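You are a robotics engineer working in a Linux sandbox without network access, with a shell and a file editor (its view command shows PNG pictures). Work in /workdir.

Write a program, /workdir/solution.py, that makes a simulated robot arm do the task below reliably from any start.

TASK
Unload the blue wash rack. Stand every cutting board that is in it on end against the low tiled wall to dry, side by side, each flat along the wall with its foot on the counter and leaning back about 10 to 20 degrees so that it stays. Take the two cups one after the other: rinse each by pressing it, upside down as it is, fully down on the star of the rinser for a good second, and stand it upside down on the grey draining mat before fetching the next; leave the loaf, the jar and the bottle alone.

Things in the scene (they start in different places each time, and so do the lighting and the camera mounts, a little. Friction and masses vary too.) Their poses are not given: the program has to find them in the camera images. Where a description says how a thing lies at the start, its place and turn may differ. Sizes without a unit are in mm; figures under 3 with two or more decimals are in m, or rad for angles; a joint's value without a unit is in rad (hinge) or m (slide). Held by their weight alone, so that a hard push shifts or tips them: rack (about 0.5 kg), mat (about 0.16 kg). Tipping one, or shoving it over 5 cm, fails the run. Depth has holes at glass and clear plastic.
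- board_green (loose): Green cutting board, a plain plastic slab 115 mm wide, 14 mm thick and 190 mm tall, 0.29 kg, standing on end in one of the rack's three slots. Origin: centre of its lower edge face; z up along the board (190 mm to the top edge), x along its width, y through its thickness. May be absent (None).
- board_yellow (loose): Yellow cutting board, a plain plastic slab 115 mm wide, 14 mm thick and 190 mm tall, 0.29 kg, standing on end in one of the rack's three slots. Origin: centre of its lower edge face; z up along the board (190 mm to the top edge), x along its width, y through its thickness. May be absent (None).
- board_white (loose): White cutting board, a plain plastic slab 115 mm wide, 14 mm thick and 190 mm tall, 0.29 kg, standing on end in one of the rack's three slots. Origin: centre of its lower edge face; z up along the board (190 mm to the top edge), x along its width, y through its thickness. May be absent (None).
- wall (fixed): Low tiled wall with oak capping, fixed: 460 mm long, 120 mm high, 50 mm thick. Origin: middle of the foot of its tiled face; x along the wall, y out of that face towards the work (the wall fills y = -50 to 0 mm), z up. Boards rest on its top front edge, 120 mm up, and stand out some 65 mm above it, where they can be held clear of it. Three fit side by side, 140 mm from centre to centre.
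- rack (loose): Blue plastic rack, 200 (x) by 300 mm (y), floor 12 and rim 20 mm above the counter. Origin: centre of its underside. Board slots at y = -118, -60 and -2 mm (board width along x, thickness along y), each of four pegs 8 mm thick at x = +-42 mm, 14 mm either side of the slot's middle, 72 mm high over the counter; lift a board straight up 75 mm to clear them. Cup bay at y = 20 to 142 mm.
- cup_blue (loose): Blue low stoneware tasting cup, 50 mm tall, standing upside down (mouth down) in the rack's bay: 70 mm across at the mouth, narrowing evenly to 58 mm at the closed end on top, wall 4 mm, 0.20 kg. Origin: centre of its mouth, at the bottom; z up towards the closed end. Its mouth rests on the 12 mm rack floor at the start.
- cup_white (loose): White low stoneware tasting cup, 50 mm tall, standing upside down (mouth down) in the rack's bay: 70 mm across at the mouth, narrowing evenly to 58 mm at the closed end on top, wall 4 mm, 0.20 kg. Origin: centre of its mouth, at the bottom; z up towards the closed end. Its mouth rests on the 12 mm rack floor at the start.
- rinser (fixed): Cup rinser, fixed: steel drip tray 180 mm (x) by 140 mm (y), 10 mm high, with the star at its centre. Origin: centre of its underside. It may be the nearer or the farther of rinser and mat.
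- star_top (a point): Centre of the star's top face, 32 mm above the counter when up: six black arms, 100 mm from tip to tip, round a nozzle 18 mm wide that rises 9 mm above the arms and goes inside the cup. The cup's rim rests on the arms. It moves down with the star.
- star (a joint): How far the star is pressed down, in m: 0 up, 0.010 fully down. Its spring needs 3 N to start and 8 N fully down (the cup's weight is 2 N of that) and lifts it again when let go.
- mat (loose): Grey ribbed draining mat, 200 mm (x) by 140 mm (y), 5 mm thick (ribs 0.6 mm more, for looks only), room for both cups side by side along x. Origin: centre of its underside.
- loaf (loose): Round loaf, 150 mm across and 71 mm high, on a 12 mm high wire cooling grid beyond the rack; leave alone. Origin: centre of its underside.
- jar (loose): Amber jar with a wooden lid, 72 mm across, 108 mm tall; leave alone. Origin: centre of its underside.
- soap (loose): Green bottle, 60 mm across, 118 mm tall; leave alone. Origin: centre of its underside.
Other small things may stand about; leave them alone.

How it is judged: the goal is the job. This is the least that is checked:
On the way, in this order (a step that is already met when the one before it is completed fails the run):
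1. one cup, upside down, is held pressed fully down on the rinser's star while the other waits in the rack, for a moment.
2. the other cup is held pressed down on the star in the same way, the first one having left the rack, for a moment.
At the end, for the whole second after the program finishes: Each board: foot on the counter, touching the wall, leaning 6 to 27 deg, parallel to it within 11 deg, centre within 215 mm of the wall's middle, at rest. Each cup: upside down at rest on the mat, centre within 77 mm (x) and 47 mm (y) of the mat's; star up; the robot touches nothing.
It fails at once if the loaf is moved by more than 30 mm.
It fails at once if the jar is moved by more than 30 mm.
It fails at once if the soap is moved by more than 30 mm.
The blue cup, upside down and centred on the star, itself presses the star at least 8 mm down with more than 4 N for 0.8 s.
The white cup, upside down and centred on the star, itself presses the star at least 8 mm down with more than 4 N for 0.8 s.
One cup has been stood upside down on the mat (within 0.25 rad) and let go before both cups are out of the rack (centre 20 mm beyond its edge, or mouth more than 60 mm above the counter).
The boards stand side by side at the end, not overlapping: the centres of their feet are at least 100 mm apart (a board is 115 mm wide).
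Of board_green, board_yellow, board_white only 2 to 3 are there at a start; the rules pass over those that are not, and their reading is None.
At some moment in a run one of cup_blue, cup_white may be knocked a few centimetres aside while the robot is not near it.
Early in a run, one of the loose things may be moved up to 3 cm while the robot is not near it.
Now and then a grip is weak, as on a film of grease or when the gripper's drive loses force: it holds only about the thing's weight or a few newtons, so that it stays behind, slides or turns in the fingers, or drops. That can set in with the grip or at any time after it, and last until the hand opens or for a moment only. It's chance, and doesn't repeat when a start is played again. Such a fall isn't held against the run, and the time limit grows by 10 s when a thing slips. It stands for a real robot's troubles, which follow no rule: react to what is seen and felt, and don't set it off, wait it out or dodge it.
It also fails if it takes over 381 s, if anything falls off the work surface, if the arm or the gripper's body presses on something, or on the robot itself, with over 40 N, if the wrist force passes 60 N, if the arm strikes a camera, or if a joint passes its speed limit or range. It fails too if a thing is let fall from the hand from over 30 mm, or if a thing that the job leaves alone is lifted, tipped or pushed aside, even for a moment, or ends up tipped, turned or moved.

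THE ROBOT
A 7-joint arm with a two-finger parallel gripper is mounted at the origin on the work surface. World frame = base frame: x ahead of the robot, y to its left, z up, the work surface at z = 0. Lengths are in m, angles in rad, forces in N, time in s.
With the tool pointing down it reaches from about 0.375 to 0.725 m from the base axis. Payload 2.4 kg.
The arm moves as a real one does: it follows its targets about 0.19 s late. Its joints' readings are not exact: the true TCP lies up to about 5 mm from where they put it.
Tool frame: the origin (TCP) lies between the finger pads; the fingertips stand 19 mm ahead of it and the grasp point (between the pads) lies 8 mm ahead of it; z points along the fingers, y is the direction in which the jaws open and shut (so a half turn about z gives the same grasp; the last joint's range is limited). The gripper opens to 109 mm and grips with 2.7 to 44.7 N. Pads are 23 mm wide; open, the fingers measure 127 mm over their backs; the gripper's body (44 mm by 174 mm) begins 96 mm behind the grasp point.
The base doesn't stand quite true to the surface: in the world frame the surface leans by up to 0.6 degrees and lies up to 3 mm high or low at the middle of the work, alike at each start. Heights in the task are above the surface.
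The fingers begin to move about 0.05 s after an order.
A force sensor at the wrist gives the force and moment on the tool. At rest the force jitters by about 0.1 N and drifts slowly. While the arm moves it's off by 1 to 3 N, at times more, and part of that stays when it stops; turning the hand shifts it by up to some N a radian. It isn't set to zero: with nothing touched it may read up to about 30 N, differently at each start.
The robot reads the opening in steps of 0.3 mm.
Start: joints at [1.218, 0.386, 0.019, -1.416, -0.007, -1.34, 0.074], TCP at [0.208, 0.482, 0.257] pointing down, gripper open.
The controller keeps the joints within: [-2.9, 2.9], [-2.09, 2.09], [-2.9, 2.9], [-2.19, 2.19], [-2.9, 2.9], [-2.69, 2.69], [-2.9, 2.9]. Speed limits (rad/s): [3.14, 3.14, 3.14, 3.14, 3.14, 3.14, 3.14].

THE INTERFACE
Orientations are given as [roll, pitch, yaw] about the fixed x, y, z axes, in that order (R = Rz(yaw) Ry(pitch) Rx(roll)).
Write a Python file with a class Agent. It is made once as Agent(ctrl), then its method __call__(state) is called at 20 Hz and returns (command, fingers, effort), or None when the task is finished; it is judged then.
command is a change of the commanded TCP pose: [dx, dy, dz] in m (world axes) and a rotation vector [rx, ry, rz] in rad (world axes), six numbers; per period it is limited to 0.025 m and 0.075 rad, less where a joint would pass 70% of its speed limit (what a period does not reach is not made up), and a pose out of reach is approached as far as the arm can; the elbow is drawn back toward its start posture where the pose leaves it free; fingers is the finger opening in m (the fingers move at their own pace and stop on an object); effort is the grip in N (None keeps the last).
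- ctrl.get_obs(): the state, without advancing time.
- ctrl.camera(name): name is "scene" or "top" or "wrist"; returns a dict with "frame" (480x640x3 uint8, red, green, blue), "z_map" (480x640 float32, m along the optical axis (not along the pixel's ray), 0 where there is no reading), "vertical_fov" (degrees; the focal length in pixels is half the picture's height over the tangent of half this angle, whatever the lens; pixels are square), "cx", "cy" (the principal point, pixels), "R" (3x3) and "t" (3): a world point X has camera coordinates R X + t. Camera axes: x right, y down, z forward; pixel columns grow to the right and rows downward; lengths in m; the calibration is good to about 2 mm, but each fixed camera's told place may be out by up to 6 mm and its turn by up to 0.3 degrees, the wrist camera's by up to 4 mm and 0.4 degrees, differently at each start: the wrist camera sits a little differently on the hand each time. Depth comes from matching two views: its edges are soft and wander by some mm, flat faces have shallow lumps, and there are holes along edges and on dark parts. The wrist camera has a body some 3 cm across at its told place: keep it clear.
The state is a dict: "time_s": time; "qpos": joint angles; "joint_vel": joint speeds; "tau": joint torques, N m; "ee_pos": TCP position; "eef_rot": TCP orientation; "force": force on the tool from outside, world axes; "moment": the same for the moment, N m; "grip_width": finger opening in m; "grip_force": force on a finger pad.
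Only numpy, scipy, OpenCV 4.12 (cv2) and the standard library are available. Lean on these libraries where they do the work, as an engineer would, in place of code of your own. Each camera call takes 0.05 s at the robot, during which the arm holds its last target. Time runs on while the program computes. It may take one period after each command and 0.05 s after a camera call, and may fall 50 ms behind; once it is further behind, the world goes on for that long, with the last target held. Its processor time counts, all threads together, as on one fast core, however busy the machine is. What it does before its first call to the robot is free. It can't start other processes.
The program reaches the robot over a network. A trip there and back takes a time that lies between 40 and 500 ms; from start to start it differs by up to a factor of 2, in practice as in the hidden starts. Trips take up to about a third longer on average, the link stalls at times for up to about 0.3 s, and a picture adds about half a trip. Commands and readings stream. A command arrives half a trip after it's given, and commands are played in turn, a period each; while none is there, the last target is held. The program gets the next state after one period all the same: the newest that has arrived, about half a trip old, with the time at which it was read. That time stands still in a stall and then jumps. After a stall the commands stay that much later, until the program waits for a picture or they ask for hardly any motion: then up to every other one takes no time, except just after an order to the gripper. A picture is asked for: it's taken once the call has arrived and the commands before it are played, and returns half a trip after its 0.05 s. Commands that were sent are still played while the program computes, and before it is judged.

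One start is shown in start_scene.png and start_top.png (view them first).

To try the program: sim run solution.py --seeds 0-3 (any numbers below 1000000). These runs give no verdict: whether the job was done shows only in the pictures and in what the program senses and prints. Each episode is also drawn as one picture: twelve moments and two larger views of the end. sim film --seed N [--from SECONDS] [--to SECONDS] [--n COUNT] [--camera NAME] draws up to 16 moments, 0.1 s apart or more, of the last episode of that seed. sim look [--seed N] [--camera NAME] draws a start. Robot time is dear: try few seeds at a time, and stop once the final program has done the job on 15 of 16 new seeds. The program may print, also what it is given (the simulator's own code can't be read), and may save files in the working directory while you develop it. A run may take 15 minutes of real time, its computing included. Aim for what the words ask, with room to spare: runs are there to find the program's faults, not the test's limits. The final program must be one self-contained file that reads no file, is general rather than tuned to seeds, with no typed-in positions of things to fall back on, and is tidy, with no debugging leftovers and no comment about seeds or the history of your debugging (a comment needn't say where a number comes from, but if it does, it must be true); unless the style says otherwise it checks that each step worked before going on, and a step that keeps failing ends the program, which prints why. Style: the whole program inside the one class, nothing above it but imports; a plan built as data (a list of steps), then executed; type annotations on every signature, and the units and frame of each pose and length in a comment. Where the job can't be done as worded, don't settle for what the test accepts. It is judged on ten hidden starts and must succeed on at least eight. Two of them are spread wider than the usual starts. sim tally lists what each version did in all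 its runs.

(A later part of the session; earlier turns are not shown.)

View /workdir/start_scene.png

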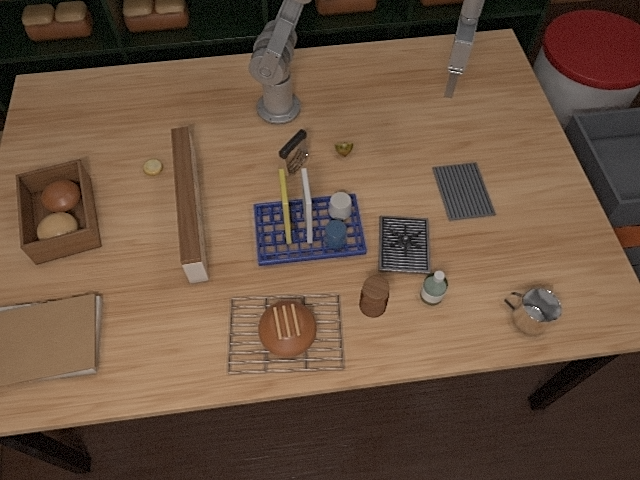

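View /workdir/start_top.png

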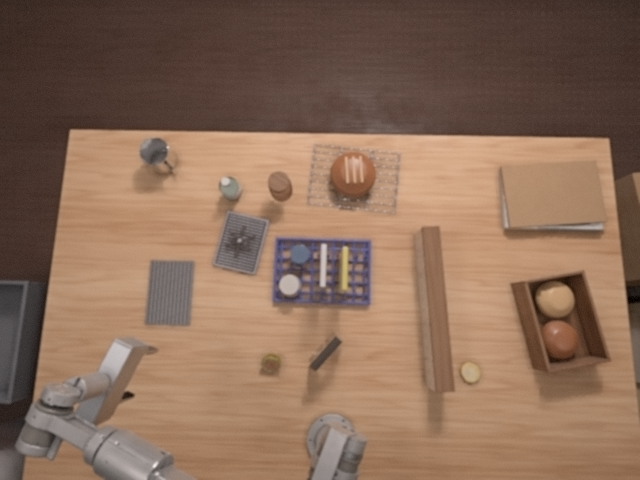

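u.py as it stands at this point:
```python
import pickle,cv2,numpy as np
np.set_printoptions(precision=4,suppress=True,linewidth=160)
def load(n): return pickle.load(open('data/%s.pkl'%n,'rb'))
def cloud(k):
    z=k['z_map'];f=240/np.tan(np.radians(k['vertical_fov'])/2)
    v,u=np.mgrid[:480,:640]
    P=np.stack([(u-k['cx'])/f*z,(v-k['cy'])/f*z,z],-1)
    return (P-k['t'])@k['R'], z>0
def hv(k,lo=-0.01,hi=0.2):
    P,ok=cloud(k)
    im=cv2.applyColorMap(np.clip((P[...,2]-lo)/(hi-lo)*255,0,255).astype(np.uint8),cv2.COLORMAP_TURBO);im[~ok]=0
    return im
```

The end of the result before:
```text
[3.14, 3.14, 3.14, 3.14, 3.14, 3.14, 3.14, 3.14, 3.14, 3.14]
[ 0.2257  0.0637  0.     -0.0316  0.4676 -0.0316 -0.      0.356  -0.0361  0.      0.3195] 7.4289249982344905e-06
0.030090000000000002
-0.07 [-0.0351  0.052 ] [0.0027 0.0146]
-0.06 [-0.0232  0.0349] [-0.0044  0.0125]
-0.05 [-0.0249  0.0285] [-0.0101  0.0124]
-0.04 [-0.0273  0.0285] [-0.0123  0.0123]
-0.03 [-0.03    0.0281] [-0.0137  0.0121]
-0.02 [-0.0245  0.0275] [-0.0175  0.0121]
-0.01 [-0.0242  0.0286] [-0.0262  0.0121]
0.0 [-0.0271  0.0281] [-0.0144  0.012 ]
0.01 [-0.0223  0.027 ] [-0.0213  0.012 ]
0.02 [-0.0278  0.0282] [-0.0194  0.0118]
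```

```bash
cd /workdir; cat > solution.py <<'E'
from functools import partial
from typing import Any, Callable, Generator, NamedTuple, Optional

import cv2
import numpy as np
from scipy import ndimage
from scipy.optimize import least_squares
from scipy.spatial import cKDTree
from scipy.spatial.transform import Rotation


class Agent:
    """Unloads the wash rack: boards against the wall, cups over the rinser onto the mat.

    Lengths are in m, angles in rad, forces in N and times in s. A pose is a 4x4 matrix.
    Poses and points are in the world frame unless a comment names another one.
    A "height" is measured from the counter, which is not quite the plane z = 0.
    Board, cup, wall and mat frames are those of the task description.
    """

    Action = Generator[tuple, None, Any]  # yields one robot command per period

    class StepFailed(Exception):
        """A step did not have the effect it should have."""

    class Step(NamedTuple):
        name: str
        actions: list  # callables that each return an Action

    class View(NamedTuple):
        xyz: np.ndarray  # per pixel: point (m, world), NaN where unreliable
        height: np.ndarray  # per pixel: height (m)
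        rgb: np.ndarray  # per pixel: smoothed colour
        plane: np.ndarray  # the counter: z = plane . (x, y, 1) (m, world)

    class Blob(NamedTuple):
        points: np.ndarray  # m, world
        heights: np.ndarray  # m
        centre: np.ndarray  # x, y of the enclosing rectangle (m, world)
        length: float  # m
        width: float  # m
        yaw: float  # of the long side (rad, world), within a quarter turn of x

    # Robot
    PERIOD = 0.05  # s
    LAG = 0.8  # s from a command to the reading that shows it, on a slow link
    SHOULDER = np.array([0.0, 0.0, 0.226])  # m, world
    WRIST = np.array([0.0, 0.0, -0.32])  # m, tool frame
    REACH = 0.80  # m from shoulder to wrist with the elbow still bent
    TIP = 0.019  # m, fingertips along tool z
    OPEN = 0.109  # m, full finger opening
    TRAVEL_Z = 0.30  # m, world: TCP level at which the empty hand clears everything
    GRIP = 35.0  # N

    # Things
    BOARD = np.array([0.115, 0.014, 0.190])  # m, size in the board frame
    WALL = np.array([0.460, 0.050, 0.120])  # m, size in the wall frame
    PEG_HEIGHT = 0.072  # m
    CUP_TALL, CUP_MOUTH, CUP_END = 0.050, 0.035, 0.029  # m: length and the two radii
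    STAR_HEIGHT, STAR_TRAVEL = 0.032, 0.010  # m
    MAT_HEIGHT = 0.005  # m

    # Choices
    BOARD_BITE = 0.042  # m, fingertips below a board's top edge
    CUP_BITE = 0.027  # m, fingertips below a cup's closed end
    WALL_PLACES = (-0.137, 0.0, 0.137)  # m, x in the wall frame
    PRESS_FORCE = 11.0  # N, more than the star's spring can push back with
    RINSE_TIME = 1.5  # s
    TRIES = 5  # per step

    def __init__(self, ctrl: Any) -> None:
        self.ctrl = ctrl
        self.state = ctrl.get_obs()
        self.target = self.tcp()  # commanded TCP pose (m, world)
        self.opening = self.OPEN  # commanded finger opening (m)
        self.held = None  # pose of the thing in the hand (m, tool frame)
        self.empty_below = 0.0  # finger opening (m) under which that thing is gone
        self.wall = None  # pose (m, world)
        self.mat = None  # pose (m, world)
        self.rack = None  # x, y of its middle (m, world)
        self.star = None  # centre of the star's top face (m, world)
        self.scene_shift = None  # x, y (m, world) from scene camera to wrist camera readings
        self.room = {}  # wall place -> free counter in front of the wall there (m)
        self.cups = {}  # colour -> x, y (m, world) where last known
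        self.drained = set()  # colours of the cups that were stood on the mat
        self.views = {}  # subject -> the latest wrist view of it
        self.script = self.execute(self.build_plan())

    def __call__(self, state: dict) -> Optional[tuple]:
        self.state = state
        return next(self.script, None)

    # ------------------------------------------------------------------ plan

    def build_plan(self) -> list:
        """The job as a list of steps."""
        plan = [self.Step("survey the counter", [self.survey]),
                self.Step("measure the wall", [self.measure_wall])]
        for number, place in enumerate(self.WALL_PLACES, 1):
            plan.append(self.Step(f"stand board {number} against the wall", [
                partial(action, place) for action in (self.fetch_board, self.lean_board, self.check_board)]))
        plan.append(self.Step("measure the rinser", [self.measure_star]))
        for colour in ("blue", "white"):
            plan.append(self.Step("measure the mat", [self.measure_mat]))
            plan.append(self.Step(f"rinse the {colour} cup and stand it on the mat", [
                partial(action, colour) for action in (self.fetch_cup, self.rinse_cup, self.drain_cup)]))
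        plan.append(self.Step("check that both cups are on the mat", [self.tidy_mat]))
        return plan

    def execute(self, plan: list) -> Action:
        """Run the steps. A failed action is repeated; with an empty hand its step starts again.

        An action that returns True has found that its step has nothing left to do.
        """
        for step in plan:
            index = failures = 0
            while index < len(step.actions):
                try:
                    if (yield from step.actions[index]()):
                        break
                    index += 1
                except self.StepFailed as why:
                    failures += 1
                    print(f"{self.state['time_s']:.1f} s, {step.name}: {why}")
                    if failures == self.TRIES:
                        print(f"Stopped: could not {step.name} in {failures} tries.")
                        return
                    if self.held is None:
                        index = 0
        print("Done: the boards lean on the wall and both cups are rinsed and on the mat.")

    def require(self, condition: Any, why: str) -> None:
        if not condition:
            raise self.StepFailed(why)

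    # ------------------------------------------------------------------ measuring steps

    def survey(self) -> Action:
        """Find wall, rack, rinser and mat roughly, in the fixed cameras."""
        yield from self.wait(self.PERIOD)
        for camera in ("top", "scene"):
            view = self.look(camera)
            self.wall = self.find_wall(view) if self.wall is None else self.wall
            self.rack = self.find_rack(view) if self.rack is None else self.rack
            self.star = self.find_star(view) if self.star is None else self.star
            self.mat = self.find_mat(view) if self.mat is None else self.mat
            missing = [name for name in ("wall", "rack", "star", "mat") if getattr(self, name) is None]
            if not missing:
                return
        raise self.StepFailed(f"cannot see: {', '.join(missing)}")

    def measure_wall(self) -> Action:
        """Fit the tiled face in a wrist view and see how much counter is free in front of it."""
        view = yield from self.look_over(self.apply(self.wall, [0.0, 0.15, 0.0])[:2])
        local = self.into(self.wall, view.xyz)  # m, wall frame
        face = local[(abs(local[..., 0]) < 0.21) & (abs(local[..., 1]) < 0.02) & (abs(view.height - 0.07) < 0.035)]
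        self.require(len(face) > 1000, "cannot see the wall's face")
        offset, slope = least_squares(lambda k: k[0] + k[1] * face[::5, 0] - face[::5, 1],
                                      [np.median(face[:, 1]), 0.0], loss="cauchy", f_scale=0.002).x
        self.wall = self.wall @ self.pose([0.0, offset, 0.0], yaw=np.arctan(slope))
        self.wall[2, 3] = view.plane @ [*self.wall[:2, 3], 1.0]
        self.wall = self.wall @ self.pose(pitch=-view.plane[:2] @ self.wall[:2, 0])
        clutter = self.into(self.wall, view.xyz[abs(view.height - 0.016) < 0.008])  # m, wall frame
        for place in self.WALL_PLACES:
            ahead = np.sort(clutter[(abs(clutter[:, 0] - place) < 0.065) & (clutter[:, 1] > 0.015), 1])
            self.room[place] = ahead[20] if len(ahead) > 20 else np.inf

    def measure_star(self) -> Action:
        """Find the star in a wrist view; it also ties the scene camera to the wrist camera."""
        in_scene = self.find_star(self.look("scene"))
        self.views["star"] = yield from self.look_over(self.star[:2])
        star = self.find_star(self.views["star"])
        self.require(star is not None, "cannot see the star")
        self.star = star
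        self.scene_shift = np.zeros(2) if in_scene is None else (star - in_scene)[:2]

    def measure_mat(self) -> Action:
        """Find the mat, and any cups about it, in a wrist view."""
        self.views["mat"] = yield from self.look_over(self.mat[:2, 3])
        mat = self.find_mat(self.views["mat"])
        self.require(mat is not None, "cannot see the mat")
        self.mat = mat
        self.cups.update({colour: cup[:2, 3] for colour, cup in self.find_cups(self.views["mat"]).items()})

    # ------------------------------------------------------------------ board steps

    def fetch_board(self, place: float) -> Action:
        """Lift the board nearest to the wall out of the rack, for `place` (m, wall frame x)."""
        view = yield from self.look_over(self.rack - 0.05 * self.wall[:2, 1])
        boards = [board for board in self.find_boards(view) if self.into(self.wall, board[:3, 3])[1] > 0.058]
        if not boards:
            return True
        board = min(boards, key=lambda pose: self.into(self.wall, pose[:3, 3])[1])

        # The hand is tilted in the board's plane as far as reach demands.
        lift = self.pose([0.0, 0.0, 0.082])  # m, world
        for tilt in np.radians(np.arange(0, 40, 5)):
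            grasp = self.pose([0.0, 0.0, self.BOARD[2] - self.BOARD_BITE + self.TIP], np.pi, -tilt)  # m, board frame
            if all(self.reachable(lift @ pose @ grasp) for pose in (board, self.leaning(place))):
                break
        hover = self.pose([0.0, 0.0, self.BOARD_BITE + 0.03]) @ grasp  # m, board frame
        yield from self.move(board @ hover)
        seen = [pose for pose in self.find_boards(self.look("wrist", view.plane))
                if self.distance(pose @ grasp, board @ grasp) < 0.02]
        self.require(seen, "the board is no longer where it was")
        board = seen[0]
        self.opening = 0.036
        yield from self.move(board @ self.pose([0.0, 0.0, -0.015]) @ hover, speed=0.03)
        self.require(not (yield from self.feel(board @ grasp, 0.04, 8.0)), "the fingers met something above the board")
        yield from self.grip(np.linalg.inv(grasp), 0.009, 0.020)

        # Set it upright about the middle of its slot, then draw it straight up.
        pivot = np.array([0.0, 0.0, 0.03])  # m, board frame
        upright = self.pose(self.apply(board, pivot) - pivot, yaw=self.yaw_of(board))  # m, world
        yield from self.move(self.pose([0.0, 0.0, 0.02]) @ upright @ grasp, speed=0.05)
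        self.look_in_hand(self.board_surface)
        if self.distance(self.held, np.linalg.inv(grasp)) > 0.008:
            yield from self.move(upright @ np.linalg.inv(self.held), speed=0.03)
            yield from self.release(0.036)
            raise self.StepFailed("the board slid in the fingers")
        yield from self.move(lift @ upright @ grasp, speed=0.10)

    def lean_board(self, place: float) -> Action:
        """Carry the held board to `place` (m, wall frame x), set its foot down and let it lean."""
        goal = self.leaning(place)  # board pose (m, world)
        self.look_in_hand(self.board_surface)
        clear = self.PEG_HEIGHT + 0.02  # m, height of the foot on the way
        short = goal[2, 3] + clear - (self.target @ self.held)[2, 3]  # m
        if short > 0.008:
            yield from self.move(self.pose([0.0, 0.0, short]) @ self.target, speed=0.1, settle=False)
        for above, speed in ((clear, 0.15), (0.012, 0.08)):  # m, m/s
            yield from self.carry(self.pose([0.0, 0.0, above]) @ goal, speed)
            self.look_in_hand(self.board_surface)
        yield from self.set_down(goal)
        yield from self.release(0.052)
        yield from self.move(self.pose(0.07 * goal[:3, 2]) @ self.target, speed=0.1, settle=False)

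    def check_board(self, place: float) -> Action:
        """See that a board leans on the wall at `place` (m, wall frame x)."""
        view = yield from self.look_over(self.apply(self.wall, [place, 0.10, 0.0])[:2])
        for board in self.find_boards(view):
            local = np.linalg.inv(self.wall) @ board  # m, wall frame
            lean, turn = np.degrees([np.arcsin(-local[1, 2]), self.yaw_of(local)])
            if abs(local[0, 3] - place) < 0.03 and 8 < lean < 24 and abs(turn) < 8:
                return
        raise self.StepFailed("the board does not lean where it was put")

    def leaning(self, place: float) -> np.ndarray:
        """Board pose (m, world) for letting go at `place` (m, wall frame x), just short of the wall."""
        heel = np.clip(self.room[place] - self.BOARD[1] - 0.005, 0.022, 0.033)  # m, wall frame y
        lean = np.arctan((heel - 0.004) / self.WALL[2])
        return self.wall @ self.pose([place, heel, 0.0], roll=lean) @ self.pose([0.0, self.BOARD[1] / 2, 0.0])

    # ------------------------------------------------------------------ cup steps

    def fetch_cup(self, colour: str) -> Action:
        """Grip the cup wherever it stands and lift it a little."""
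        view = yield from self.look_over(self.cups.get(colour, self.rack + 0.06 * self.wall[:2, 1]))
        cups = self.find_cups(view)
        self.require(colour in cups, f"cannot see the {colour} cup standing upside down")
        self.views["cup"] = view
        self.cups.update({name: pose[:2, 3] for name, pose in cups.items()})
        cup = cups[colour]
        grasp = self.cup_grasp(view, cup)  # m, cup frame
        yield from self.move(cup @ self.pose([0.0, 0.0, self.CUP_BITE + 0.03]) @ grasp)
        seen = self.find_cups(self.look("wrist", view.plane)).get(colour)
        self.require(seen is not None and self.distance(seen, cup) < 0.008, "the cup is no longer where it was")
        self.opening = 0.084
        yield from self.wait(0.2)
        self.require(not (yield from self.feel(seen @ grasp, 0.04, 8.0)), "the fingers met something beside the cup")
        yield from self.grip(np.linalg.inv(grasp), 0.052, 0.074)
        yield from self.move(self.pose([0.0, 0.0, 0.015]) @ self.target, speed=0.05)
        self.look_in_hand(self.cup_surface)
        if self.distance(self.held, np.linalg.inv(grasp)) > 0.008:
            yield from self.carry(self.pose([0.0, 0.0, 0.002]) @ seen, 0.03)
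            yield from self.release(0.084)
            raise self.StepFailed("the cup slid in the fingers")

    def rinse_cup(self, colour: str) -> Action:
        """Press the held cup down on the star until the star bottoms, and keep it there."""
        goal = yield from self.bring_cup(colour, self.star)  # cup pose (m, world)
        yield from self.carry(self.pose([0.0, 0.0, 0.006]) @ goal, 0.06)
        self.look_in_hand(self.cup_surface)
        unloaded, width = self.state["force"][2], self.state["grip_width"]
        touch = goal @ np.linalg.inv(self.held)  # TCP pose (m, world) with the rim on the raised star
        yield from self.move(self.pose([0.0, 0.0, -self.STAR_TRAVEL / 2]) @ touch, speed=0.015, settle=False)
        pressed = yield from self.push(unloaded + self.PRESS_FORCE, self.STAR_TRAVEL + 0.004)
        if pressed:
            yield from self.wait(self.LAG / 2)
            start = self.state["time_s"]
            while pressed and self.state["time_s"] < start + self.RINSE_TIME:
                yield from self.wait(self.PERIOD)
                pressed = self.state["force"][2] > unloaded + self.PRESS_FORCE - 2.0
        # The cup is a cone, so the fingers spread if they slide down it.
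        if not pressed or self.state["grip_width"] > width + 0.003:
            yield from self.release(0.09)
            raise self.StepFailed("the cup did not hold the star fully down")
        yield from self.move(self.pose([0.0, 0.0, 0.012]) @ touch, speed=0.04)
        self.look_in_hand(self.cup_surface)

    def drain_cup(self, colour: str) -> Action:
        """Stand the held cup on a free part of the mat."""
        goal = yield from self.bring_cup(colour, self.mat_spot(colour))  # cup pose (m, world)
        yield from self.carry(self.pose([0.0, 0.0, 0.012]) @ goal, 0.08)
        self.look_in_hand(self.cup_surface)
        yield from self.set_down(goal)
        yield from self.release(0.088)
        yield from self.move(self.pose([0.0, 0.0, self.CUP_BITE + 0.04]) @ self.target, speed=0.1)
        cup = self.find_cups(self.look("wrist", self.views["mat"].plane)).get(colour)
        self.require(cup is not None and self.on_mat(cup), "the cup does not stand on the mat")
        self.drained.add(colour)

    def tidy_mat(self) -> Action:
        """See that both cups still stand well on the mat, and put back one that was knocked aside."""
        for colour in sorted(self.drained):
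            yield from self.measure_mat()
            cup = self.find_cups(self.views["mat"]).get(colour)
            if cup is None or not self.on_mat(cup):
                yield from self.fetch_cup(colour)
                yield from self.drain_cup(colour)

    def on_mat(self, cup: np.ndarray) -> bool:
        """Whether a cup at this pose (m, world) stands level and wholly on the mat."""
        return bool(np.all(abs(self.into(self.mat, cup[:3, 3])) < [0.068, 0.038, 0.008]) and cup[2, 2] > 0.99)

    def cup_grasp(self, view: View, cup: np.ndarray) -> np.ndarray:
        """TCP pose (m, cup frame) whose fingers have the most room round a cup at this pose (m, world)."""
        near = self.into(cup, view.xyz[view.height > 0.02])  # m, cup frame
        radius = np.hypot(near[:, 0], near[:, 1])
        near = near[(near[:, 2] > self.CUP_TALL - self.CUP_BITE - 0.006) & (radius > 0.039) & (radius < 0.12)]
        tree = cKDTree(near[:, :2])
        fingers = np.array([[x, y, 0.0] for x in (-0.01, 0.0, 0.01) for y in (-0.048, 0.048)])  # m, tool frame
        options = []
        for yaw in np.radians(np.arange(-90, 91, 10)):
            grasp = self.pose([0.0, 0.0, self.CUP_TALL - self.CUP_BITE + self.TIP], roll=np.pi, yaw=yaw)
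            room = tree.query(self.apply(grasp, fingers)[:, :2], k=[4])[0].min()  # m
            options.append((min(room, 0.016) - 0.003 * abs(yaw), grasp))
        return max(options, key=lambda option: option[0])[1]

    def mat_spot(self, colour: str) -> np.ndarray:
        """A point on the mat's top (m, world) for this cup, within reach and clear of the other cup."""
        local = np.array([[x, y, self.MAT_HEIGHT] for x in np.linspace(-0.062, 0.062, 32)
                          for y in np.linspace(-0.032, 0.032, 17)])  # m, mat frame
        spots = self.apply(self.mat, local)  # m, world
        score = -np.hypot(abs(local[:, 0]) - 0.046, local[:, 1]) + 0.01 * local[:, 0]
        score -= [not self.reachable(self.pose(spot + [0.0, 0.0, 0.11], roll=np.pi)) for spot in spots]
        for other in self.drained - {colour}:
            view = self.look("scene")
            tops = [blob.centre + self.scene_shift for blob in self.blobs(view, abs(view.height - 0.055) < 0.012)
                    if 0.045 < blob.width and blob.length < 0.085]
            tops = [top for top in tops if np.linalg.norm(top - self.cups[other]) < 0.08]
            if tops:
                self.cups[other] = tops[0]
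            score += 5 * np.minimum(np.linalg.norm(spots[:, :2] - self.cups[other], axis=1), 0.088)
        return spots[np.argmax(score)]

    def bring_cup(self, colour: str, spot: np.ndarray) -> Action:
        """Carry the held cup, no higher than need be, to above `spot` (m, world).

        Returns the pose (m, world) in which the cup would stand on the spot.
        """
        cup = self.target @ self.held  # m, world
        way = cKDTree(np.linspace(cup[:2, 3], spot[:2], 60))
        things = np.vstack([view.xyz[view.height > 0.015][::5] for view in self.views.values()])  # m, world
        things = things[np.linalg.norm(things[:, :2] - cup[:2, 3], axis=1) > self.CUP_MOUTH + 0.005]
        berth = np.where(things[:, 2] > 0.09, 0.09, 0.048)  # m; of glass things only the lid is seen
        levels = [spot[2], *np.sort(things[way.query(things[:, :2])[0] < berth, 2])[:-3]]  # m, world z
        levels += [self.mat[2, 3] + self.MAT_HEIGHT + self.CUP_TALL for other in self.drained - {colour}
                   if way.query(self.cups[other])[0] < 0.14]
        level = max(max(levels) + 0.018, cup[2, 3])  # m, world z of the mouth
        yield from self.move(self.pose([0.0, 0.0, level - cup[2, 3]]) @ self.target, speed=0.08, settle=False)
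        yield from self.wait(0.15)

        # The jaws end up square to the mat's long side, clear of a neighbouring cup.
        goal = self.pose(spot, yaw=self.yaw_of(cup) - self.yaw_of(self.target) + self.yaw_of(self.mat))
        try:
            yield from self.carry(self.pose([0.0, 0.0, level - spot[2]]) @ goal, 0.16)
        finally:
            self.cups[colour] = self.tcp()[:2, 3]
        self.look_in_hand(self.cup_surface)
        return goal

    # ------------------------------------------------------------------ motion

    def tcp(self) -> np.ndarray:
        """Measured TCP pose (m, world)."""
        return self.pose(self.state["ee_pos"], *self.state["eef_rot"])

    def command(self, pose: np.ndarray) -> Action:
        """Spend one period ordering this TCP pose (m, world), and notice if the held thing is gone."""
        turn = Rotation.from_matrix(pose[:3, :3] @ self.target[:3, :3].T).as_rotvec()
        change = np.r_[pose[:3, 3] - self.target[:3, 3], turn]
        self.target = pose
        yield change, self.opening, self.GRIP
        if self.held is not None and self.state["grip_width"] < self.empty_below:
            self.held = None
            yield from self.settle()
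            raise self.StepFailed("it slipped out of the fingers")

    def wait(self, seconds: float) -> Action:
        for _ in range(round(seconds / self.PERIOD)):
            yield from self.command(self.target)

    def settle(self) -> Action:
        """Wait until the readings show the arm at rest."""
        start = moving = self.state["time_s"]
        while self.state["time_s"] < min(max(start + self.LAG, moving + 0.15), start + 3.0):
            yield from self.command(self.target)
            if np.abs(self.state["joint_vel"]).max() > 0.02:
                moving = self.state["time_s"]

    def path(self, goal: np.ndarray, speed: float) -> list:
        """TCP poses (m, world), one a period, that ease along a line to `goal` at a mean `speed` (m/s)."""
        shift = goal[:3, 3] - self.target[:3, 3]
        turn = Rotation.from_matrix(goal[:3, :3] @ self.target[:3, :3].T).as_rotvec()
        length = np.linalg.norm(shift)
        seconds = max(length / speed, 2.2 * np.sqrt(length), np.linalg.norm(turn) / 0.55, 0.2)
        poses = []
        for share in np.linspace(0.0, 1.0, int(seconds / self.PERIOD) + 2)[1:]:
            eased = share * share * (3 - 2 * share)
            pose = self.pose(self.target[:3, 3] + eased * shift)
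            pose[:3, :3] = Rotation.from_rotvec(eased * turn).as_matrix() @ self.target[:3, :3]
            poses.append(pose)
        return poses

    def feel(self, goal: np.ndarray, speed: float, limit: float, settle: bool = True) -> Action:
        """Move the TCP to `goal` (m, world). If the force changes by `limit` (N), back off and return True."""
        before = self.state["force"].copy()
        poses = [self.target] + self.path(goal, speed)
        for pose in poses[1:]:
            yield from self.command(pose)
            if np.linalg.norm(self.state["force"] - before) > limit:
                break
        else:
            if settle:
                yield from self.settle()
            if np.linalg.norm(self.state["force"] - before) <= limit:
                return False
        met = self.tcp()
        travelled = self.distance(poses[0], met)  # m
        back = min(poses, key=lambda pose: abs(self.distance(poses[0], pose) - travelled + 0.01))
        for pose in self.path(back, 0.2):
            yield from self.command(pose)
        yield from self.settle()
        return True

    def move(self, goal: np.ndarray, speed: float = 0.25, settle: bool = True) -> Action:
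        """Move the TCP through free space to `goal` (m, world) at a mean `speed` (m/s)."""
        self.require(not (yield from self.feel(goal, speed, 25.0, settle)), "the hand ran into something")
        if settle and self.distance(self.tcp(), goal) > 0.005:
            self.target = self.tcp()  # the controller has dropped part of a command
            yield from self.feel(goal, 0.05, 25.0)
            self.require(self.distance(self.tcp(), goal) < 0.006, "the arm cannot reach its goal")

    def carry(self, goal: np.ndarray, speed: float, settle: bool = True) -> Action:
        """Move the held thing to the pose `goal` (m, world) at a mean `speed` (m/s)."""
        yield from self.move(goal @ np.linalg.inv(self.held), speed, settle)

    def push(self, force: float, depth: float) -> Action:
        """Creep down by `depth` (m) at most; return whether the upward force reading reached `force` (N)."""
        step = 0.0025 * self.PERIOD  # m
        for shift in [step] * round(depth / step) + [0.0] * round(self.LAG / self.PERIOD):
            if self.state["force"][2] > force:
                return True
            yield from self.command(self.pose([0.0, 0.0, -shift]) @ self.target)
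        return False

    def set_down(self, goal: np.ndarray) -> Action:
        """Lower the held thing from rest just above the pose `goal` (m, world) until it is borne."""
        hanging = self.state["force"][2]
        yield from self.carry(self.pose([0.0, 0.0, 0.003]) @ goal, 0.015, settle=False)
        self.require((yield from self.push(hanging + 2.0, 0.014)), "felt nothing under it")

    def grip(self, held: np.ndarray, least: float, most: float) -> Action:
        """Close on a thing at pose `held` (m, tool frame) that is between `least` and `most` wide (m)."""
        yield from self.ramp_fingers(least)
        self.opening = 0.0
        yield from self.settle()
        if not least < self.state["grip_width"] < most:
            width = self.state["grip_width"]
            yield from self.release(most + 0.015)
            raise self.StepFailed(f"the fingers closed to {width * 1000:.0f} mm, not on the thing")
        self.held, self.empty_below = held, least

    def release(self, opening: float) -> Action:
        """Open the fingers gently to `opening` (m)."""
        self.held = None
        self.opening = self.state["grip_width"]
        yield from self.ramp_fingers(opening)
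        yield from self.wait(0.3)

    def ramp_fingers(self, opening: float) -> Action:
        """Bring the commanded finger opening to `opening` (m) by 2 mm a period."""
        for value in np.linspace(self.opening, opening, 2 + int(abs(opening - self.opening) / 0.002)):
            self.opening = float(value)
            yield from self.command(self.target)

    def reachable(self, tcp: np.ndarray) -> bool:
        """Whether the arm can take this TCP pose (m, world) without straightening."""
        return bool(np.linalg.norm(self.apply(tcp, self.WRIST) - self.SHOULDER) < self.REACH)

    def look_over(self, spot: np.ndarray) -> Action:
        """Take the empty hand to above `spot` (x, y in m, world) and return the wrist view."""
        goal = self.pose([*spot, self.TRAVEL_Z], roll=np.pi)  # m, world
        while not self.reachable(goal):
            goal[:2, 3] *= 0.99
        up = self.target.copy()  # m, world
        while up[2, 3] < self.TRAVEL_Z - 0.05 and self.reachable(up):
            up[2, 3] += 0.005
        yield from self.move(up, speed=0.2, settle=False)
        self.opening = self.OPEN
        yield from self.move(goal)
        return self.look("wrist")

    # ------------------------------------------------------------------ vision

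    def look(self, camera: str, plane: Optional[np.ndarray] = None) -> View:
        """Take a picture. The counter's plane (see View) is fitted unless it is given."""
        shot = self.ctrl.camera(camera)
        depth = cv2.medianBlur(shot["z_map"], 3)  # m, camera frame
        window = np.ones((3, 3), np.uint8)
        depth[cv2.morphologyEx(depth, cv2.MORPH_GRADIENT, window) >= 0.025 * depth] = np.nan
        focal = depth.shape[0] / 2 / np.tan(np.radians(shot["vertical_fov"]) / 2)
        rows, columns = np.indices(depth.shape)
        rays = np.dstack([(columns - shot["cx"]) / focal, (rows - shot["cy"]) / focal, np.ones(depth.shape)])
        xyz = (rays * depth[..., None] - shot["t"]) @ shot["R"]
        xyz[xyz[..., 0] < 0.05] = np.nan
        if camera == "wrist":
            x, y, z = np.moveaxis(self.into(self.tcp(), xyz), -1, 0)  # m, tool frame
            fingers = (abs(x) < 0.02) & (abs(abs(y) - self.state["grip_width"] / 2 - 0.008) < 0.013)
            xyz[(fingers & (z < self.TIP + 0.01)) | (z < -0.055)] = np.nan
        if plane is None:
            sample = xyz[::6, ::6][abs(xyz[::6, ::6, 2]) < 0.025]
            self.require(len(sample) > 200, "cannot see the counter")
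            terms = np.c_[sample[:, :2], np.ones(len(sample))]
            plane = least_squares(lambda k: terms @ k - sample[:, 2], [0.0, 0.0, np.percentile(sample[:, 2], 35)],
                                  loss="cauchy", f_scale=0.001).x
        height = xyz[..., 2] - xyz[..., :2] @ plane[:2] - plane[2]
        return self.View(xyz, height, cv2.GaussianBlur(shot["frame"], (5, 5), 0), plane)

    def look_in_hand(self, surface: Callable) -> None:
        """With the arm at rest, see how the held thing lies between the fingers."""
        view = self.look("wrist", np.zeros(3))
        points = self.into(self.tcp(), view.xyz[::2, ::2].reshape(-1, 3))  # m, tool frame
        near = (abs(points[:, 1]) < self.state["grip_width"] / 2 + 0.004) & (points[:, 2] < 0.04)
        points = points[near & (surface(self.into(self.held, points)) < 0.012)]
        if len(points) > 50:
            # Flat pads let a thing turn about the tool's y axis only.
            self.held = self.fit(surface, self.held, points, np.zeros(3), (0.0, 1.0, 0.0))

    def blobs(self, view: View, mask: np.ndarray, bridge: int = 3) -> list:
        """The connected parts of a pixel mask, joined across gaps under `bridge` pixels."""
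        labels, _ = ndimage.label(cv2.dilate(mask.astype(np.uint8), np.ones((bridge, bridge), np.uint8)))
        mask = mask & np.isfinite(view.height)
        labels, xyz, height = labels[mask], view.xyz[mask], view.height[mask]
        found = []
        for label in np.flatnonzero(np.bincount(labels) > 100):
            part = labels == label
            centre, (length, width), angle = cv2.minAreaRect(xyz[part, :2].astype(np.float32))
            if length < width:
                length, width, angle = width, length, angle + 90
            found.append(self.Blob(xyz[part], height[part], np.array(centre), length, width,
                                   np.radians((angle + 90) % 180 - 90)))
        return found

    def find_wall(self, view: View) -> Optional[np.ndarray]:
        """Wall pose (m, world), from its capping."""
        for blob in self.blobs(view, abs(view.height - self.WALL[2]) < 0.012, 1):
            if abs(blob.length - self.WALL[0]) < 0.04 and 0.035 < blob.width < 0.08:
                middle = self.pose([*blob.centre, 0.0], yaw=blob.yaw)
                return middle @ self.pose([0.0, self.WALL[1] / 2, 0.0])
        return None

    def find_rack(self, view: View) -> Optional[np.ndarray]:
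        """x, y (m, world) of the middle of the low blue grid."""
        hue, saturation, _ = cv2.split(cv2.cvtColor(view.rgb, cv2.COLOR_RGB2HSV))
        blue = (hue > 100) & (hue < 140) & (saturation > 70) & (abs(view.height - 0.015) < 0.02)
        parts = self.blobs(view, blue, 15)
        return max(parts, key=lambda blob: len(blob.points)).centre if parts else None

    def find_trays(self, view: View, ceiling: float) -> list:
        """Grey blobs of about the mat's or the rinser's size, under the height `ceiling` (m)."""
        grey = cv2.cvtColor(view.rgb, cv2.COLOR_RGB2HSV)[..., 1] < 55
        grey = ndimage.binary_opening(grey, np.ones((3, 3)))
        return [blob for blob in self.blobs(view, grey & (view.height > -0.008) & (view.height < ceiling), 5)
                if 0.16 < blob.length < 0.225 and 0.12 < blob.width < 0.165]

    def find_mat(self, view: View) -> Optional[np.ndarray]:
        """Mat pose (m, world)."""
        for blob in self.find_trays(view, 0.014):
            if blob.length > 0.185 and abs(np.median(blob.heights) - self.MAT_HEIGHT) < 0.003:
                return self.pose([*blob.centre, view.plane @ [*blob.centre, 1.0]], yaw=blob.yaw)
        return None

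    def find_star(self, view: View) -> Optional[np.ndarray]:
        """Centre of the star's top face (m, world)."""
        for blob in self.find_trays(view, 0.05):
            if np.median(blob.heights) < 0.008:
                continue
            arms = view.xyz[abs(view.height - self.STAR_HEIGHT) < 0.006]
            arms = arms[np.linalg.norm(arms[:, :2] - blob.centre, axis=1) < 0.06]
            if len(arms) > 30:
                centre, _ = cv2.minEnclosingCircle(arms[:, :2].astype(np.float32))
                return np.array([*centre, view.plane @ [*centre, 1.0] + self.STAR_HEIGHT])
        return None

    def find_boards(self, view: View) -> list:
        """Poses (m, world) of the boards that stand on end, in a wrist view."""
        boards = []
        for blob in self.blobs(view, (view.height > self.WALL[2] + 0.01) & (view.height < 0.225), 1):
            top = blob.points[blob.heights > np.percentile(blob.heights, 98) - 0.007]
            centre, (length, width), angle = cv2.minAreaRect(top[:, :2].astype(np.float32))
            if length < width:
                length, width, angle = width, length, angle + 90
            if 0.07 < length < 0.135 and width < 0.03:
                edge = np.array([*centre, np.median(top[:, 2])])  # middle of the top edge (m, world)
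                guess = self.pose(edge - [0.0, 0.0, self.BOARD[2]], yaw=np.radians((angle + 90) % 180 - 90))
                boards.append(self.fit(self.board_surface, guess, blob.points, edge, (1.0, 1.0, 1.0)))
        return boards

    def find_cups(self, view: View) -> dict:
        """Colour -> pose (m, world) of the cups that stand upside down, in a wrist view."""
        smooth = cv2.GaussianBlur(view.xyz.astype(np.float32), (7, 7), 2.0)
        normal = np.cross(np.gradient(smooth, axis=0), np.gradient(smooth, axis=1))
        level = abs(normal[..., 2]) > 0.75 * np.linalg.norm(normal, axis=-1)
        hue, saturation, _ = cv2.split(cv2.cvtColor(view.rgb, cv2.COLOR_RGB2HSV))
        blue = (hue > 85) & (hue < 125) & (saturation > 35)
        cups = {}
        for colour, tint in (("blue", blue), ("white", ~blue & (saturation < 65))):
            for blob in self.blobs(view, tint & level & (view.height > 0.04) & (view.height < 0.10), 1):
                if 0.042 < blob.width and blob.length < 0.068:
                    end = np.array([*blob.centre, np.median(blob.points[:, 2])])  # m, world
                    guess = self.pose(end - [0.0, 0.0, self.CUP_TALL])
                    points = view.xyz[np.linalg.norm(view.xyz - end, axis=-1) < 0.045]
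                    cups[colour] = self.fit(self.cup_surface, guess, points, end, (1.0, 1.0, 0.0))
        return cups

    def fit(self, surface: Callable, guess: np.ndarray, points: np.ndarray, pivot: np.ndarray,
            axes: tuple) -> np.ndarray:
        """The pose near `guess` that lays a thing's surface on `points`.

        It may turn about `pivot` round the flagged `axes`. All are in m and in one frame, as is the result.
        """
        points = points[::1 + len(points) // 1200]

        def moved(change: np.ndarray) -> np.ndarray:
            return self.pose(pivot + change[:3], *(change[3:] * axes)) @ self.pose(-pivot) @ guess

        def misfit(change: np.ndarray) -> np.ndarray:
            return np.r_[surface(self.into(moved(change), points)), 0.3 * change[:3], 0.02 * change[3:]]

        return moved(least_squares(misfit, np.zeros(6), loss="soft_l1", f_scale=0.001, max_nfev=30,
                                   x_scale=[0.01] * 3 + [0.2] * 3).x)

    def board_surface(self, points: np.ndarray) -> np.ndarray:
        """Signed distance (m) of points (m, board frame) from the board's surface."""
        return (abs(points - [0.0, 0.0, self.BOARD[2] / 2]) - self.BOARD / 2).max(axis=1)

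    def cup_surface(self, points: np.ndarray) -> np.ndarray:
        """Signed distance (m) of points (m, cup frame) from the cup's side and closed end."""
        radius = self.CUP_MOUTH + (self.CUP_END - self.CUP_MOUTH) * points[:, 2] / self.CUP_TALL
        return np.maximum(np.hypot(points[:, 0], points[:, 1]) - radius, points[:, 2] - self.CUP_TALL)

    # ------------------------------------------------------------------ geometry

    @staticmethod
    def pose(position: Any = (0.0, 0.0, 0.0), roll: float = 0.0, pitch: float = 0.0, yaw: float = 0.0) -> np.ndarray:
        """A pose from a position (m) and fixed-axis angles (rad), all in the same frame."""
        matrix = np.eye(4)
        matrix[:3, :3] = Rotation.from_euler("xyz", [roll, pitch, yaw]).as_matrix()
        matrix[:3, 3] = position
        return matrix

    @staticmethod
    def apply(pose: np.ndarray, points: Any) -> np.ndarray:
        """Points (m) from the pose's own frame into the frame that the pose is given in."""
        return np.asarray(points) @ pose[:3, :3].T + pose[:3, 3]

    @staticmethod
    def into(pose: np.ndarray, points: np.ndarray) -> np.ndarray:
        """Points (m) from the frame that the pose is given in into its own frame."""
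        return (points - pose[:3, 3]) @ pose[:3, :3]

    @staticmethod
    def distance(first: np.ndarray, second: np.ndarray) -> float:
        """Distance (m) between the origins of two poses in the same frame."""
        return float(np.linalg.norm(first[:3, 3] - second[:3, 3]))

    @staticmethod
    def yaw_of(pose: np.ndarray) -> float:
        """Heading (rad) of the pose's x axis in the frame that it is given in."""
        return float(np.arctan2(pose[1, 0], pose[0, 0]))
E
cat > devtail.py <<'E'

import pickle as _pk, time as _t, types as _ty
np.set_printoptions(precision=4,suppress=True,linewidth=200)
_Base=Agent
def _f(T): return '%s %s'%(np.round(T[:3,3]*1e3,1),np.round(Rotation.from_matrix(T[:3,:3]).as_euler('xyz',degrees=True),1))
class Agent(_Base):
    def __init__(s,ctrl):
        s.rec={'shots':[],'log':[],'txt':[]};s.fn='/workdir/data/r_%d.pkl'%(_t.time_ns()%10**10)
        def cam(n):
            k=ctrl.camera(n);s.rec['shots'].append((n,dict(k),s.state));return k
        _Base.__init__(s,_ty.SimpleNamespace(camera=cam,get_obs=ctrl.get_obs));print(s.fn)
        s.fh=open(s.fn,'wb')
    def p(s,*a): s.rec['txt'].append('%.1f '%s.state['time_s']+' '.join(map(str,a)))
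    def __call__(s,st):
        try: r=_Base.__call__(s,st)
        finally:
            s.rec['log'].append((st,s.target,s.opening,s.held is not None))
            _pk.dump(s.rec,s.fh);s.fh.flush()
            for v in s.rec.values(): v.clear()
        return r
    def look_in_hand(s,f):
        r=_Base.look_in_hand(s,f);s.p('inhand',_f(s.held),round(s.state['grip_width'],4),round(s.state['grip_force'],1));return r
    def find_boards(s,v):
        r=_Base.find_boards(s,v);s.p('boards(wall)',[_f(np.linalg.inv(s.wall)@b) for b in r]);return r
    def find_cups(s,v):
        r=_Base.find_cups(s,v);s.p('cups(mat)',{k:_f(np.linalg.inv(s.mat)@b) for k,b in r.items()});return r
    def push(s,*a):
        z=s.target[2,3];f=s.state['force'][2];r=yield from _Base.push(s,*a);s.p('push',r,round((z-s.target[2,3])*1e3,1),round((z-s.state['ee_pos'][2])*1e3,1),round(s.state['force'][2]-f,1));return r
    def measure_wall(s):
        yield from _Base.measure_wall(s);s.p('wall',_f(s.wall),np.array(list(s.room.values())))
E
cat >> u.py <<'E'
def rec(seed):
    R={'shots':[],'log':[],'txt':[]};f=open('data/run%s.pkl'%seed,'rb')
    while 1:
        try:r=pickle.load(f)
        except Exception:return R
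        for k in R:R[k]+=r[k]
def fake(k,st):
    import types,solution
    return solution.Agent(types.SimpleNamespace(camera=lambda n:k,get_obs=lambda:st))
E
cat > go.sh <<'E'
cat solution.py devtail.py > dev.py; sim run dev.py --seeds $1 > last.log 2>&1; cat last.log
python3 - <<'F'
import re,os
for b in re.split(r'(?m)^(?=seed \d+:)',open('last.log').read()):
    m=re.match(r'seed (\d+):',b);f=re.search(r'/workdir/data/r_\d+.pkl',b)
    if m and f: os.rename(f[0],'data/run%s.pkl'%m[1])
F
E
python3 - <<'E'
from u import *
import time
from scipy.spatial.transform import Rotation
def _f(T): return None if T is None else '%s %s'%(np.round(T[:3,3]*1e3,1),np.round(Rotation.from_matrix(T[:3,:3]).as_euler('xyz',degrees=True),1))
for i in range(16):
  d=load('s%d'%i)
  for c in('top','scene'):
    a=fake(d[c],d['st']);v=a.look(c);print(i,c,_f(a.find_wall(v)),a.find_rack(v),a.find_star(v),_f(a.find_mat(v)))
for n in('e_598','e_504'):
  d=load(n)
  for c in('mat','rack','rack2','wall','narrow'):
    t=time.time();a=fake(d[c],d[c]['st']);v=a.look('wrist');print(c,v.plane,[_f(b) for b in a.find_boards(v)],{k:_f(b) for k,b in a.find_cups(v).items()},a.find_star(v),_f(a.find_mat(v)),time.time()-t)
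E
df -h . | tail -1
```

```text
0 top [ 554.8 -337.1    0. ] [ 0.   0.  -4.5] [ 0.5861 -0.0082] [0.5176 0.4333 0.0333] [647.1 231.1   2.4] [0.  0.  5.3]
0 scene [ 542.1 -338.1    0. ] [ 0.   0.  -5.1] [ 0.5804 -0.0919] [0.509  0.427  0.0406] [635.2 233.5   8.7] [0.  0.  4.9]
1 top [ 484.3 -332.9    0. ] [0.  0.  4.2] [0.527  0.0899] [0.4818 0.2466 0.0274] [545.7 469.1  -3.1] [ 0.   0.  -0.3]
1 scene [ 490.3 -342.2    0. ] [0.  0.  3.9] [ 0.5301 -0.0233] [0.4768 0.2352 0.0276] [549.8 461.2  -3.1] [0.  0.  0.5]
2 top [ 529.3 -422.8    0. ] [ 0.   0.  -3.7] [0.4902 0.0261] [0.4323 0.5308 0.0384] [449.2 327.1   6.7] [0.  0.  1.1]
2 scene [ 522.  -420.6    0. ] [ 0.   0.  -4.6] [ 0.4683 -0.1029] [0.424  0.5381 0.0306] [442.8 334.3  -2.2] [0.  0.  0.8]
3 top [ 536.2 -343.2    0. ] [0.  0.  1.2] [ 0.6092 -0.0046] [0.5418 0.2983 0.0366] [411.8 506.9   2.6] [0.  0.  3.9]
3 scene [ 534.9 -343.3    0. ] [0. 0. 1.] [ 0.5979 -0.1388] [0.534  0.3026 0.0263] [408.3 512.4  -7.6] [0. 0. 3.]
4 top [ 600.2 -239.7    0. ] [ 0.   0.  -4.1] None [0.4204 0.505  0.0256] [638.1 298.3  -4.4] [0.  0.  1.7]
4 scene [ 603.4 -240.1    0. ] [ 0.   0.  -3.9] None [0.4105 0.4901 0.0381] [635.  299.8   7.6] [0.  0.  2.3]
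5 top [ 434.5 -378.1    0. ] [ 0.   0.  -1.9] [0.4932 0.0693] [0.4759 0.5365 0.0321] [510.1 207.4   0.5] [ 0.   0.  -2.9]
5 scene [ 440.  -387.1    0. ] [ 0.   0.  -1.8] [ 0.4798 -0.0683] [0.4739 0.529  0.0303] [507.5 204.2  -0.6] [ 0.   0.  -2.9]
6 top [ 462.4 -330.3    0. ] [ 0.   0.  -0.8] None [0.6437 0.1838 0.0328] [527.9 393.6  -1.5] [ 0.   0.  -2.7]
6 scene [ 466.5 -331.     0. ] [ 0.   0.  -1.5] [ 0.5878 -0.1432] [0.642  0.1841 0.0356] [533.1 395.    2.2] [ 0.   0.  -3.1]
7 top [ 550.6 -281.8    0. ] [ 0.   0.  -2.1] [ 0.4978 -0.0229] [0.4386 0.5207 0.0304] [541.7 328.1   0.1] [ 0.   0.  -6.6]
7 scene [ 546.5 -279.8    0. ] [ 0.   0.  -2.8] [0.4901 0.0675] [0.4335 0.1617 0.0333] [541.6 333.6   2. ] [ 0.   0.  -6.5]
8 top [ 470.7 -401.6    0. ] [0. 0. 2.] [0.6099 0.0248] [0.5151 0.3792 0.0337] [430.4 154.7   1. ] [0.  0.  2.9]
8 scene [ 475.9 -403.3    0. ] [0. 0. 3.] None [0.5224 0.3757 0.027 ] [435.5 154.3  -5. ] [0.  0.  2.8]
9 top [ 560.5 -287.2    0. ] [0.  0.  2.5] [0.5283 0.1714] [0.4261 0.4949 0.0326] [491.2 285.5   1.5] [0.  0.  6.2]
9 scene [ 551.1 -287.9    0. ] [0.  0.  2.1] [0.4935 0.035 ] [0.4146 0.4994 0.0333] [481.3 288.5   1.3] [0. 0. 6.]
10 top [ 463.4 -267.8    0. ] [ 0.   0.  -3.5] None [0.6003 0.2561 0.032 ] [446.1 462.3  -0.7] [ 0.   0.  -3.8]
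10 scene [ 471.4 -264.4    0. ] [ 0.   0.  -3.3] None [0.6027 0.2589 0.0359] [447.8 469.    2.1] [ 0.   0.  -3.8]
11 top [ 571.1 -339.3    0. ] [ 0.   0.  -4.2] [0.5921 0.0305] [0.6048 0.2241 0.0349] [406.6 473.9   1.3] [ 0.   0.  -3.8]
11 scene [ 574.1 -346.1    0. ] [ 0.  0. -4.] [ 0.5911 -0.0582] [0.6105 0.2258 0.0369] [412.6 468.8   2.9] [ 0.   0.  -3.9]
12 top [ 413.9 -371.2    0. ] [ 0.   0.  -3.3] [0.5337 0.0788] [0.4898 0.2177 0.0318] [459.8 430.6  -0.1] [0. 0. 6.]
12 scene [ 417.2 -376.6    0. ] [ 0.   0.  -2.8] [ 0.5455 -0.061 ] [0.4878 0.2238 0.0249] [460.8 427.2  -8.1] [0.  0.  6.3]
13 top [ 419.2 -353.8    0. ] [ 0.   0.  -1.9] [0.5329 0.0395] [0.3842 0.2159 0.032 ] [501.9 432.6   1.4] [ 0.   0.  -2.2]
13 scene [ 413.7 -358.2    0. ] [ 0.   0.  -2.4] [ 0.5116 -0.097 ] [0.3756 0.2188 0.0308] [498.6 427.   -0.1] [ 0.   0.  -2.7]
14 top [ 498.4 -325.5    0. ] [0.  0.  3.4] [ 0.5419 -0.0049] [0.5046 0.2221 0.0328] [471.1 511.7  -0. ] [ 0.   0.  -4.3]
14 scene [ 498.6 -327.6    0. ] [0.  0.  2.9] [ 0.5586 -0.074 ] [0.4891 0.2175 0.0334] [474.  510.9   2.3] [ 0.   0.  -4.6]
15 top [ 434.6 -383.9    0. ] [ 0.   0.  -3.7] None [0.4096 0.4295 0.0333] [471.4 181.2   1.3] [ 0.   0.  -4.3]
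15 scene [ 431.2 -385.6    0. ] [ 0.   0.  -4.7] [ 0.4971 -0.1423] [0.4025 0.4337 0.029 ] [471.7 180.7  -3. ] [ 0.   0.  -5.3]
mat [0.0102 0.0024 0.0002] [] {} [0.5394 0.3027 0.0384] [410.3 512.6   5.5] [0.  0.  3.2] 0.32938623428344727
rack [ 0.0105 -0.0003  0.0013] ['[ 602.2 -255.2   19.3] [-0.1 -0.5 -4.5]', '[ 591.5 -139.4   19.3] [-0.7 -0.5 -5.1]'] {'blue': '[564.6 -53.1  19.1] [-0.3 -0.5 -0. ]', 'white': '[653.5 -45.   20.1] [-0.1 -0.7 -0. ]'} None None 0.541301965713501
rack2 [ 0.0104 -0.0003  0.0013] ['[ 592.3 -138.2   19.3] [-0.2 -0.6 -4.6]', '[ 593.1 -252.6   19.3] [ 0.5 -0.5 -4.6]'] {'blue': '[564.8 -53.2  19.1] [ 0.2 -0.7  0. ]', 'white': '[653.9 -44.8  20.2] [-0.  -0.7 -0. ]'} None None 0.40952372550964355
wall [ 0.0099 -0.0005  0.0016] ['[ 594.3 -254.8   19.3] [-0.3 -0.5 -4.7]', '[ 591.2 -138.3   19.2] [-0.2 -0.6 -4.6]'] {} None None 0.35179734230041504
narrow [ 0.0092 -0.0008  0.0021] ['[ 593.4 -254.8   19.5] [-0.3 -0.5 -4.6]'] {} None None 0.26570820808410645
mat [ 0.0115  0.0001 -0.006 ] [] {'white': '[471.6 136.9  11.3] [ 0.5 -0.5  0. ]'} [0.4193 0.5008 0.0309] None 0.3573319911956787
rack [ 0.011  -0.0004 -0.0061] ['[533.9  65.8  12.3] [-0.5 -0.6  9.9]', '[518.8 -77.5  12.2] [-0.1 -0.5 -4.5]', '[502.4 -16.6  12. ] [ 0.5 -0.6 -4. ]'] {'blue': '[564.6 143.3  12.2] [-0.3 -0.5  0. ]', 'white': '[469.4 137.2  11.1] [-0.  -0.4  0. ]'} None None 0.4655320644378662
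rack2 [ 0.0106 -0.0008 -0.0058] ['[533.5  66.2  12.4] [-0.3 -0.5  9.7]', '[509.7 -72.3  12.3] [ 1.4 -0.6 -4. ]', '[502.9 -23.7  12.3] [-2.2 -0.6 -4.4]'] {} None None 0.39399242401123047
wall [ 0.0095 -0.0024 -0.0055] [] {} None None 0.24619078636169434
narrow [ 0.0093 -0.0028 -0.0051] [] {} None None 0.22114849090576172
/dev/vda        252G  2.2G   79G   3% /
```

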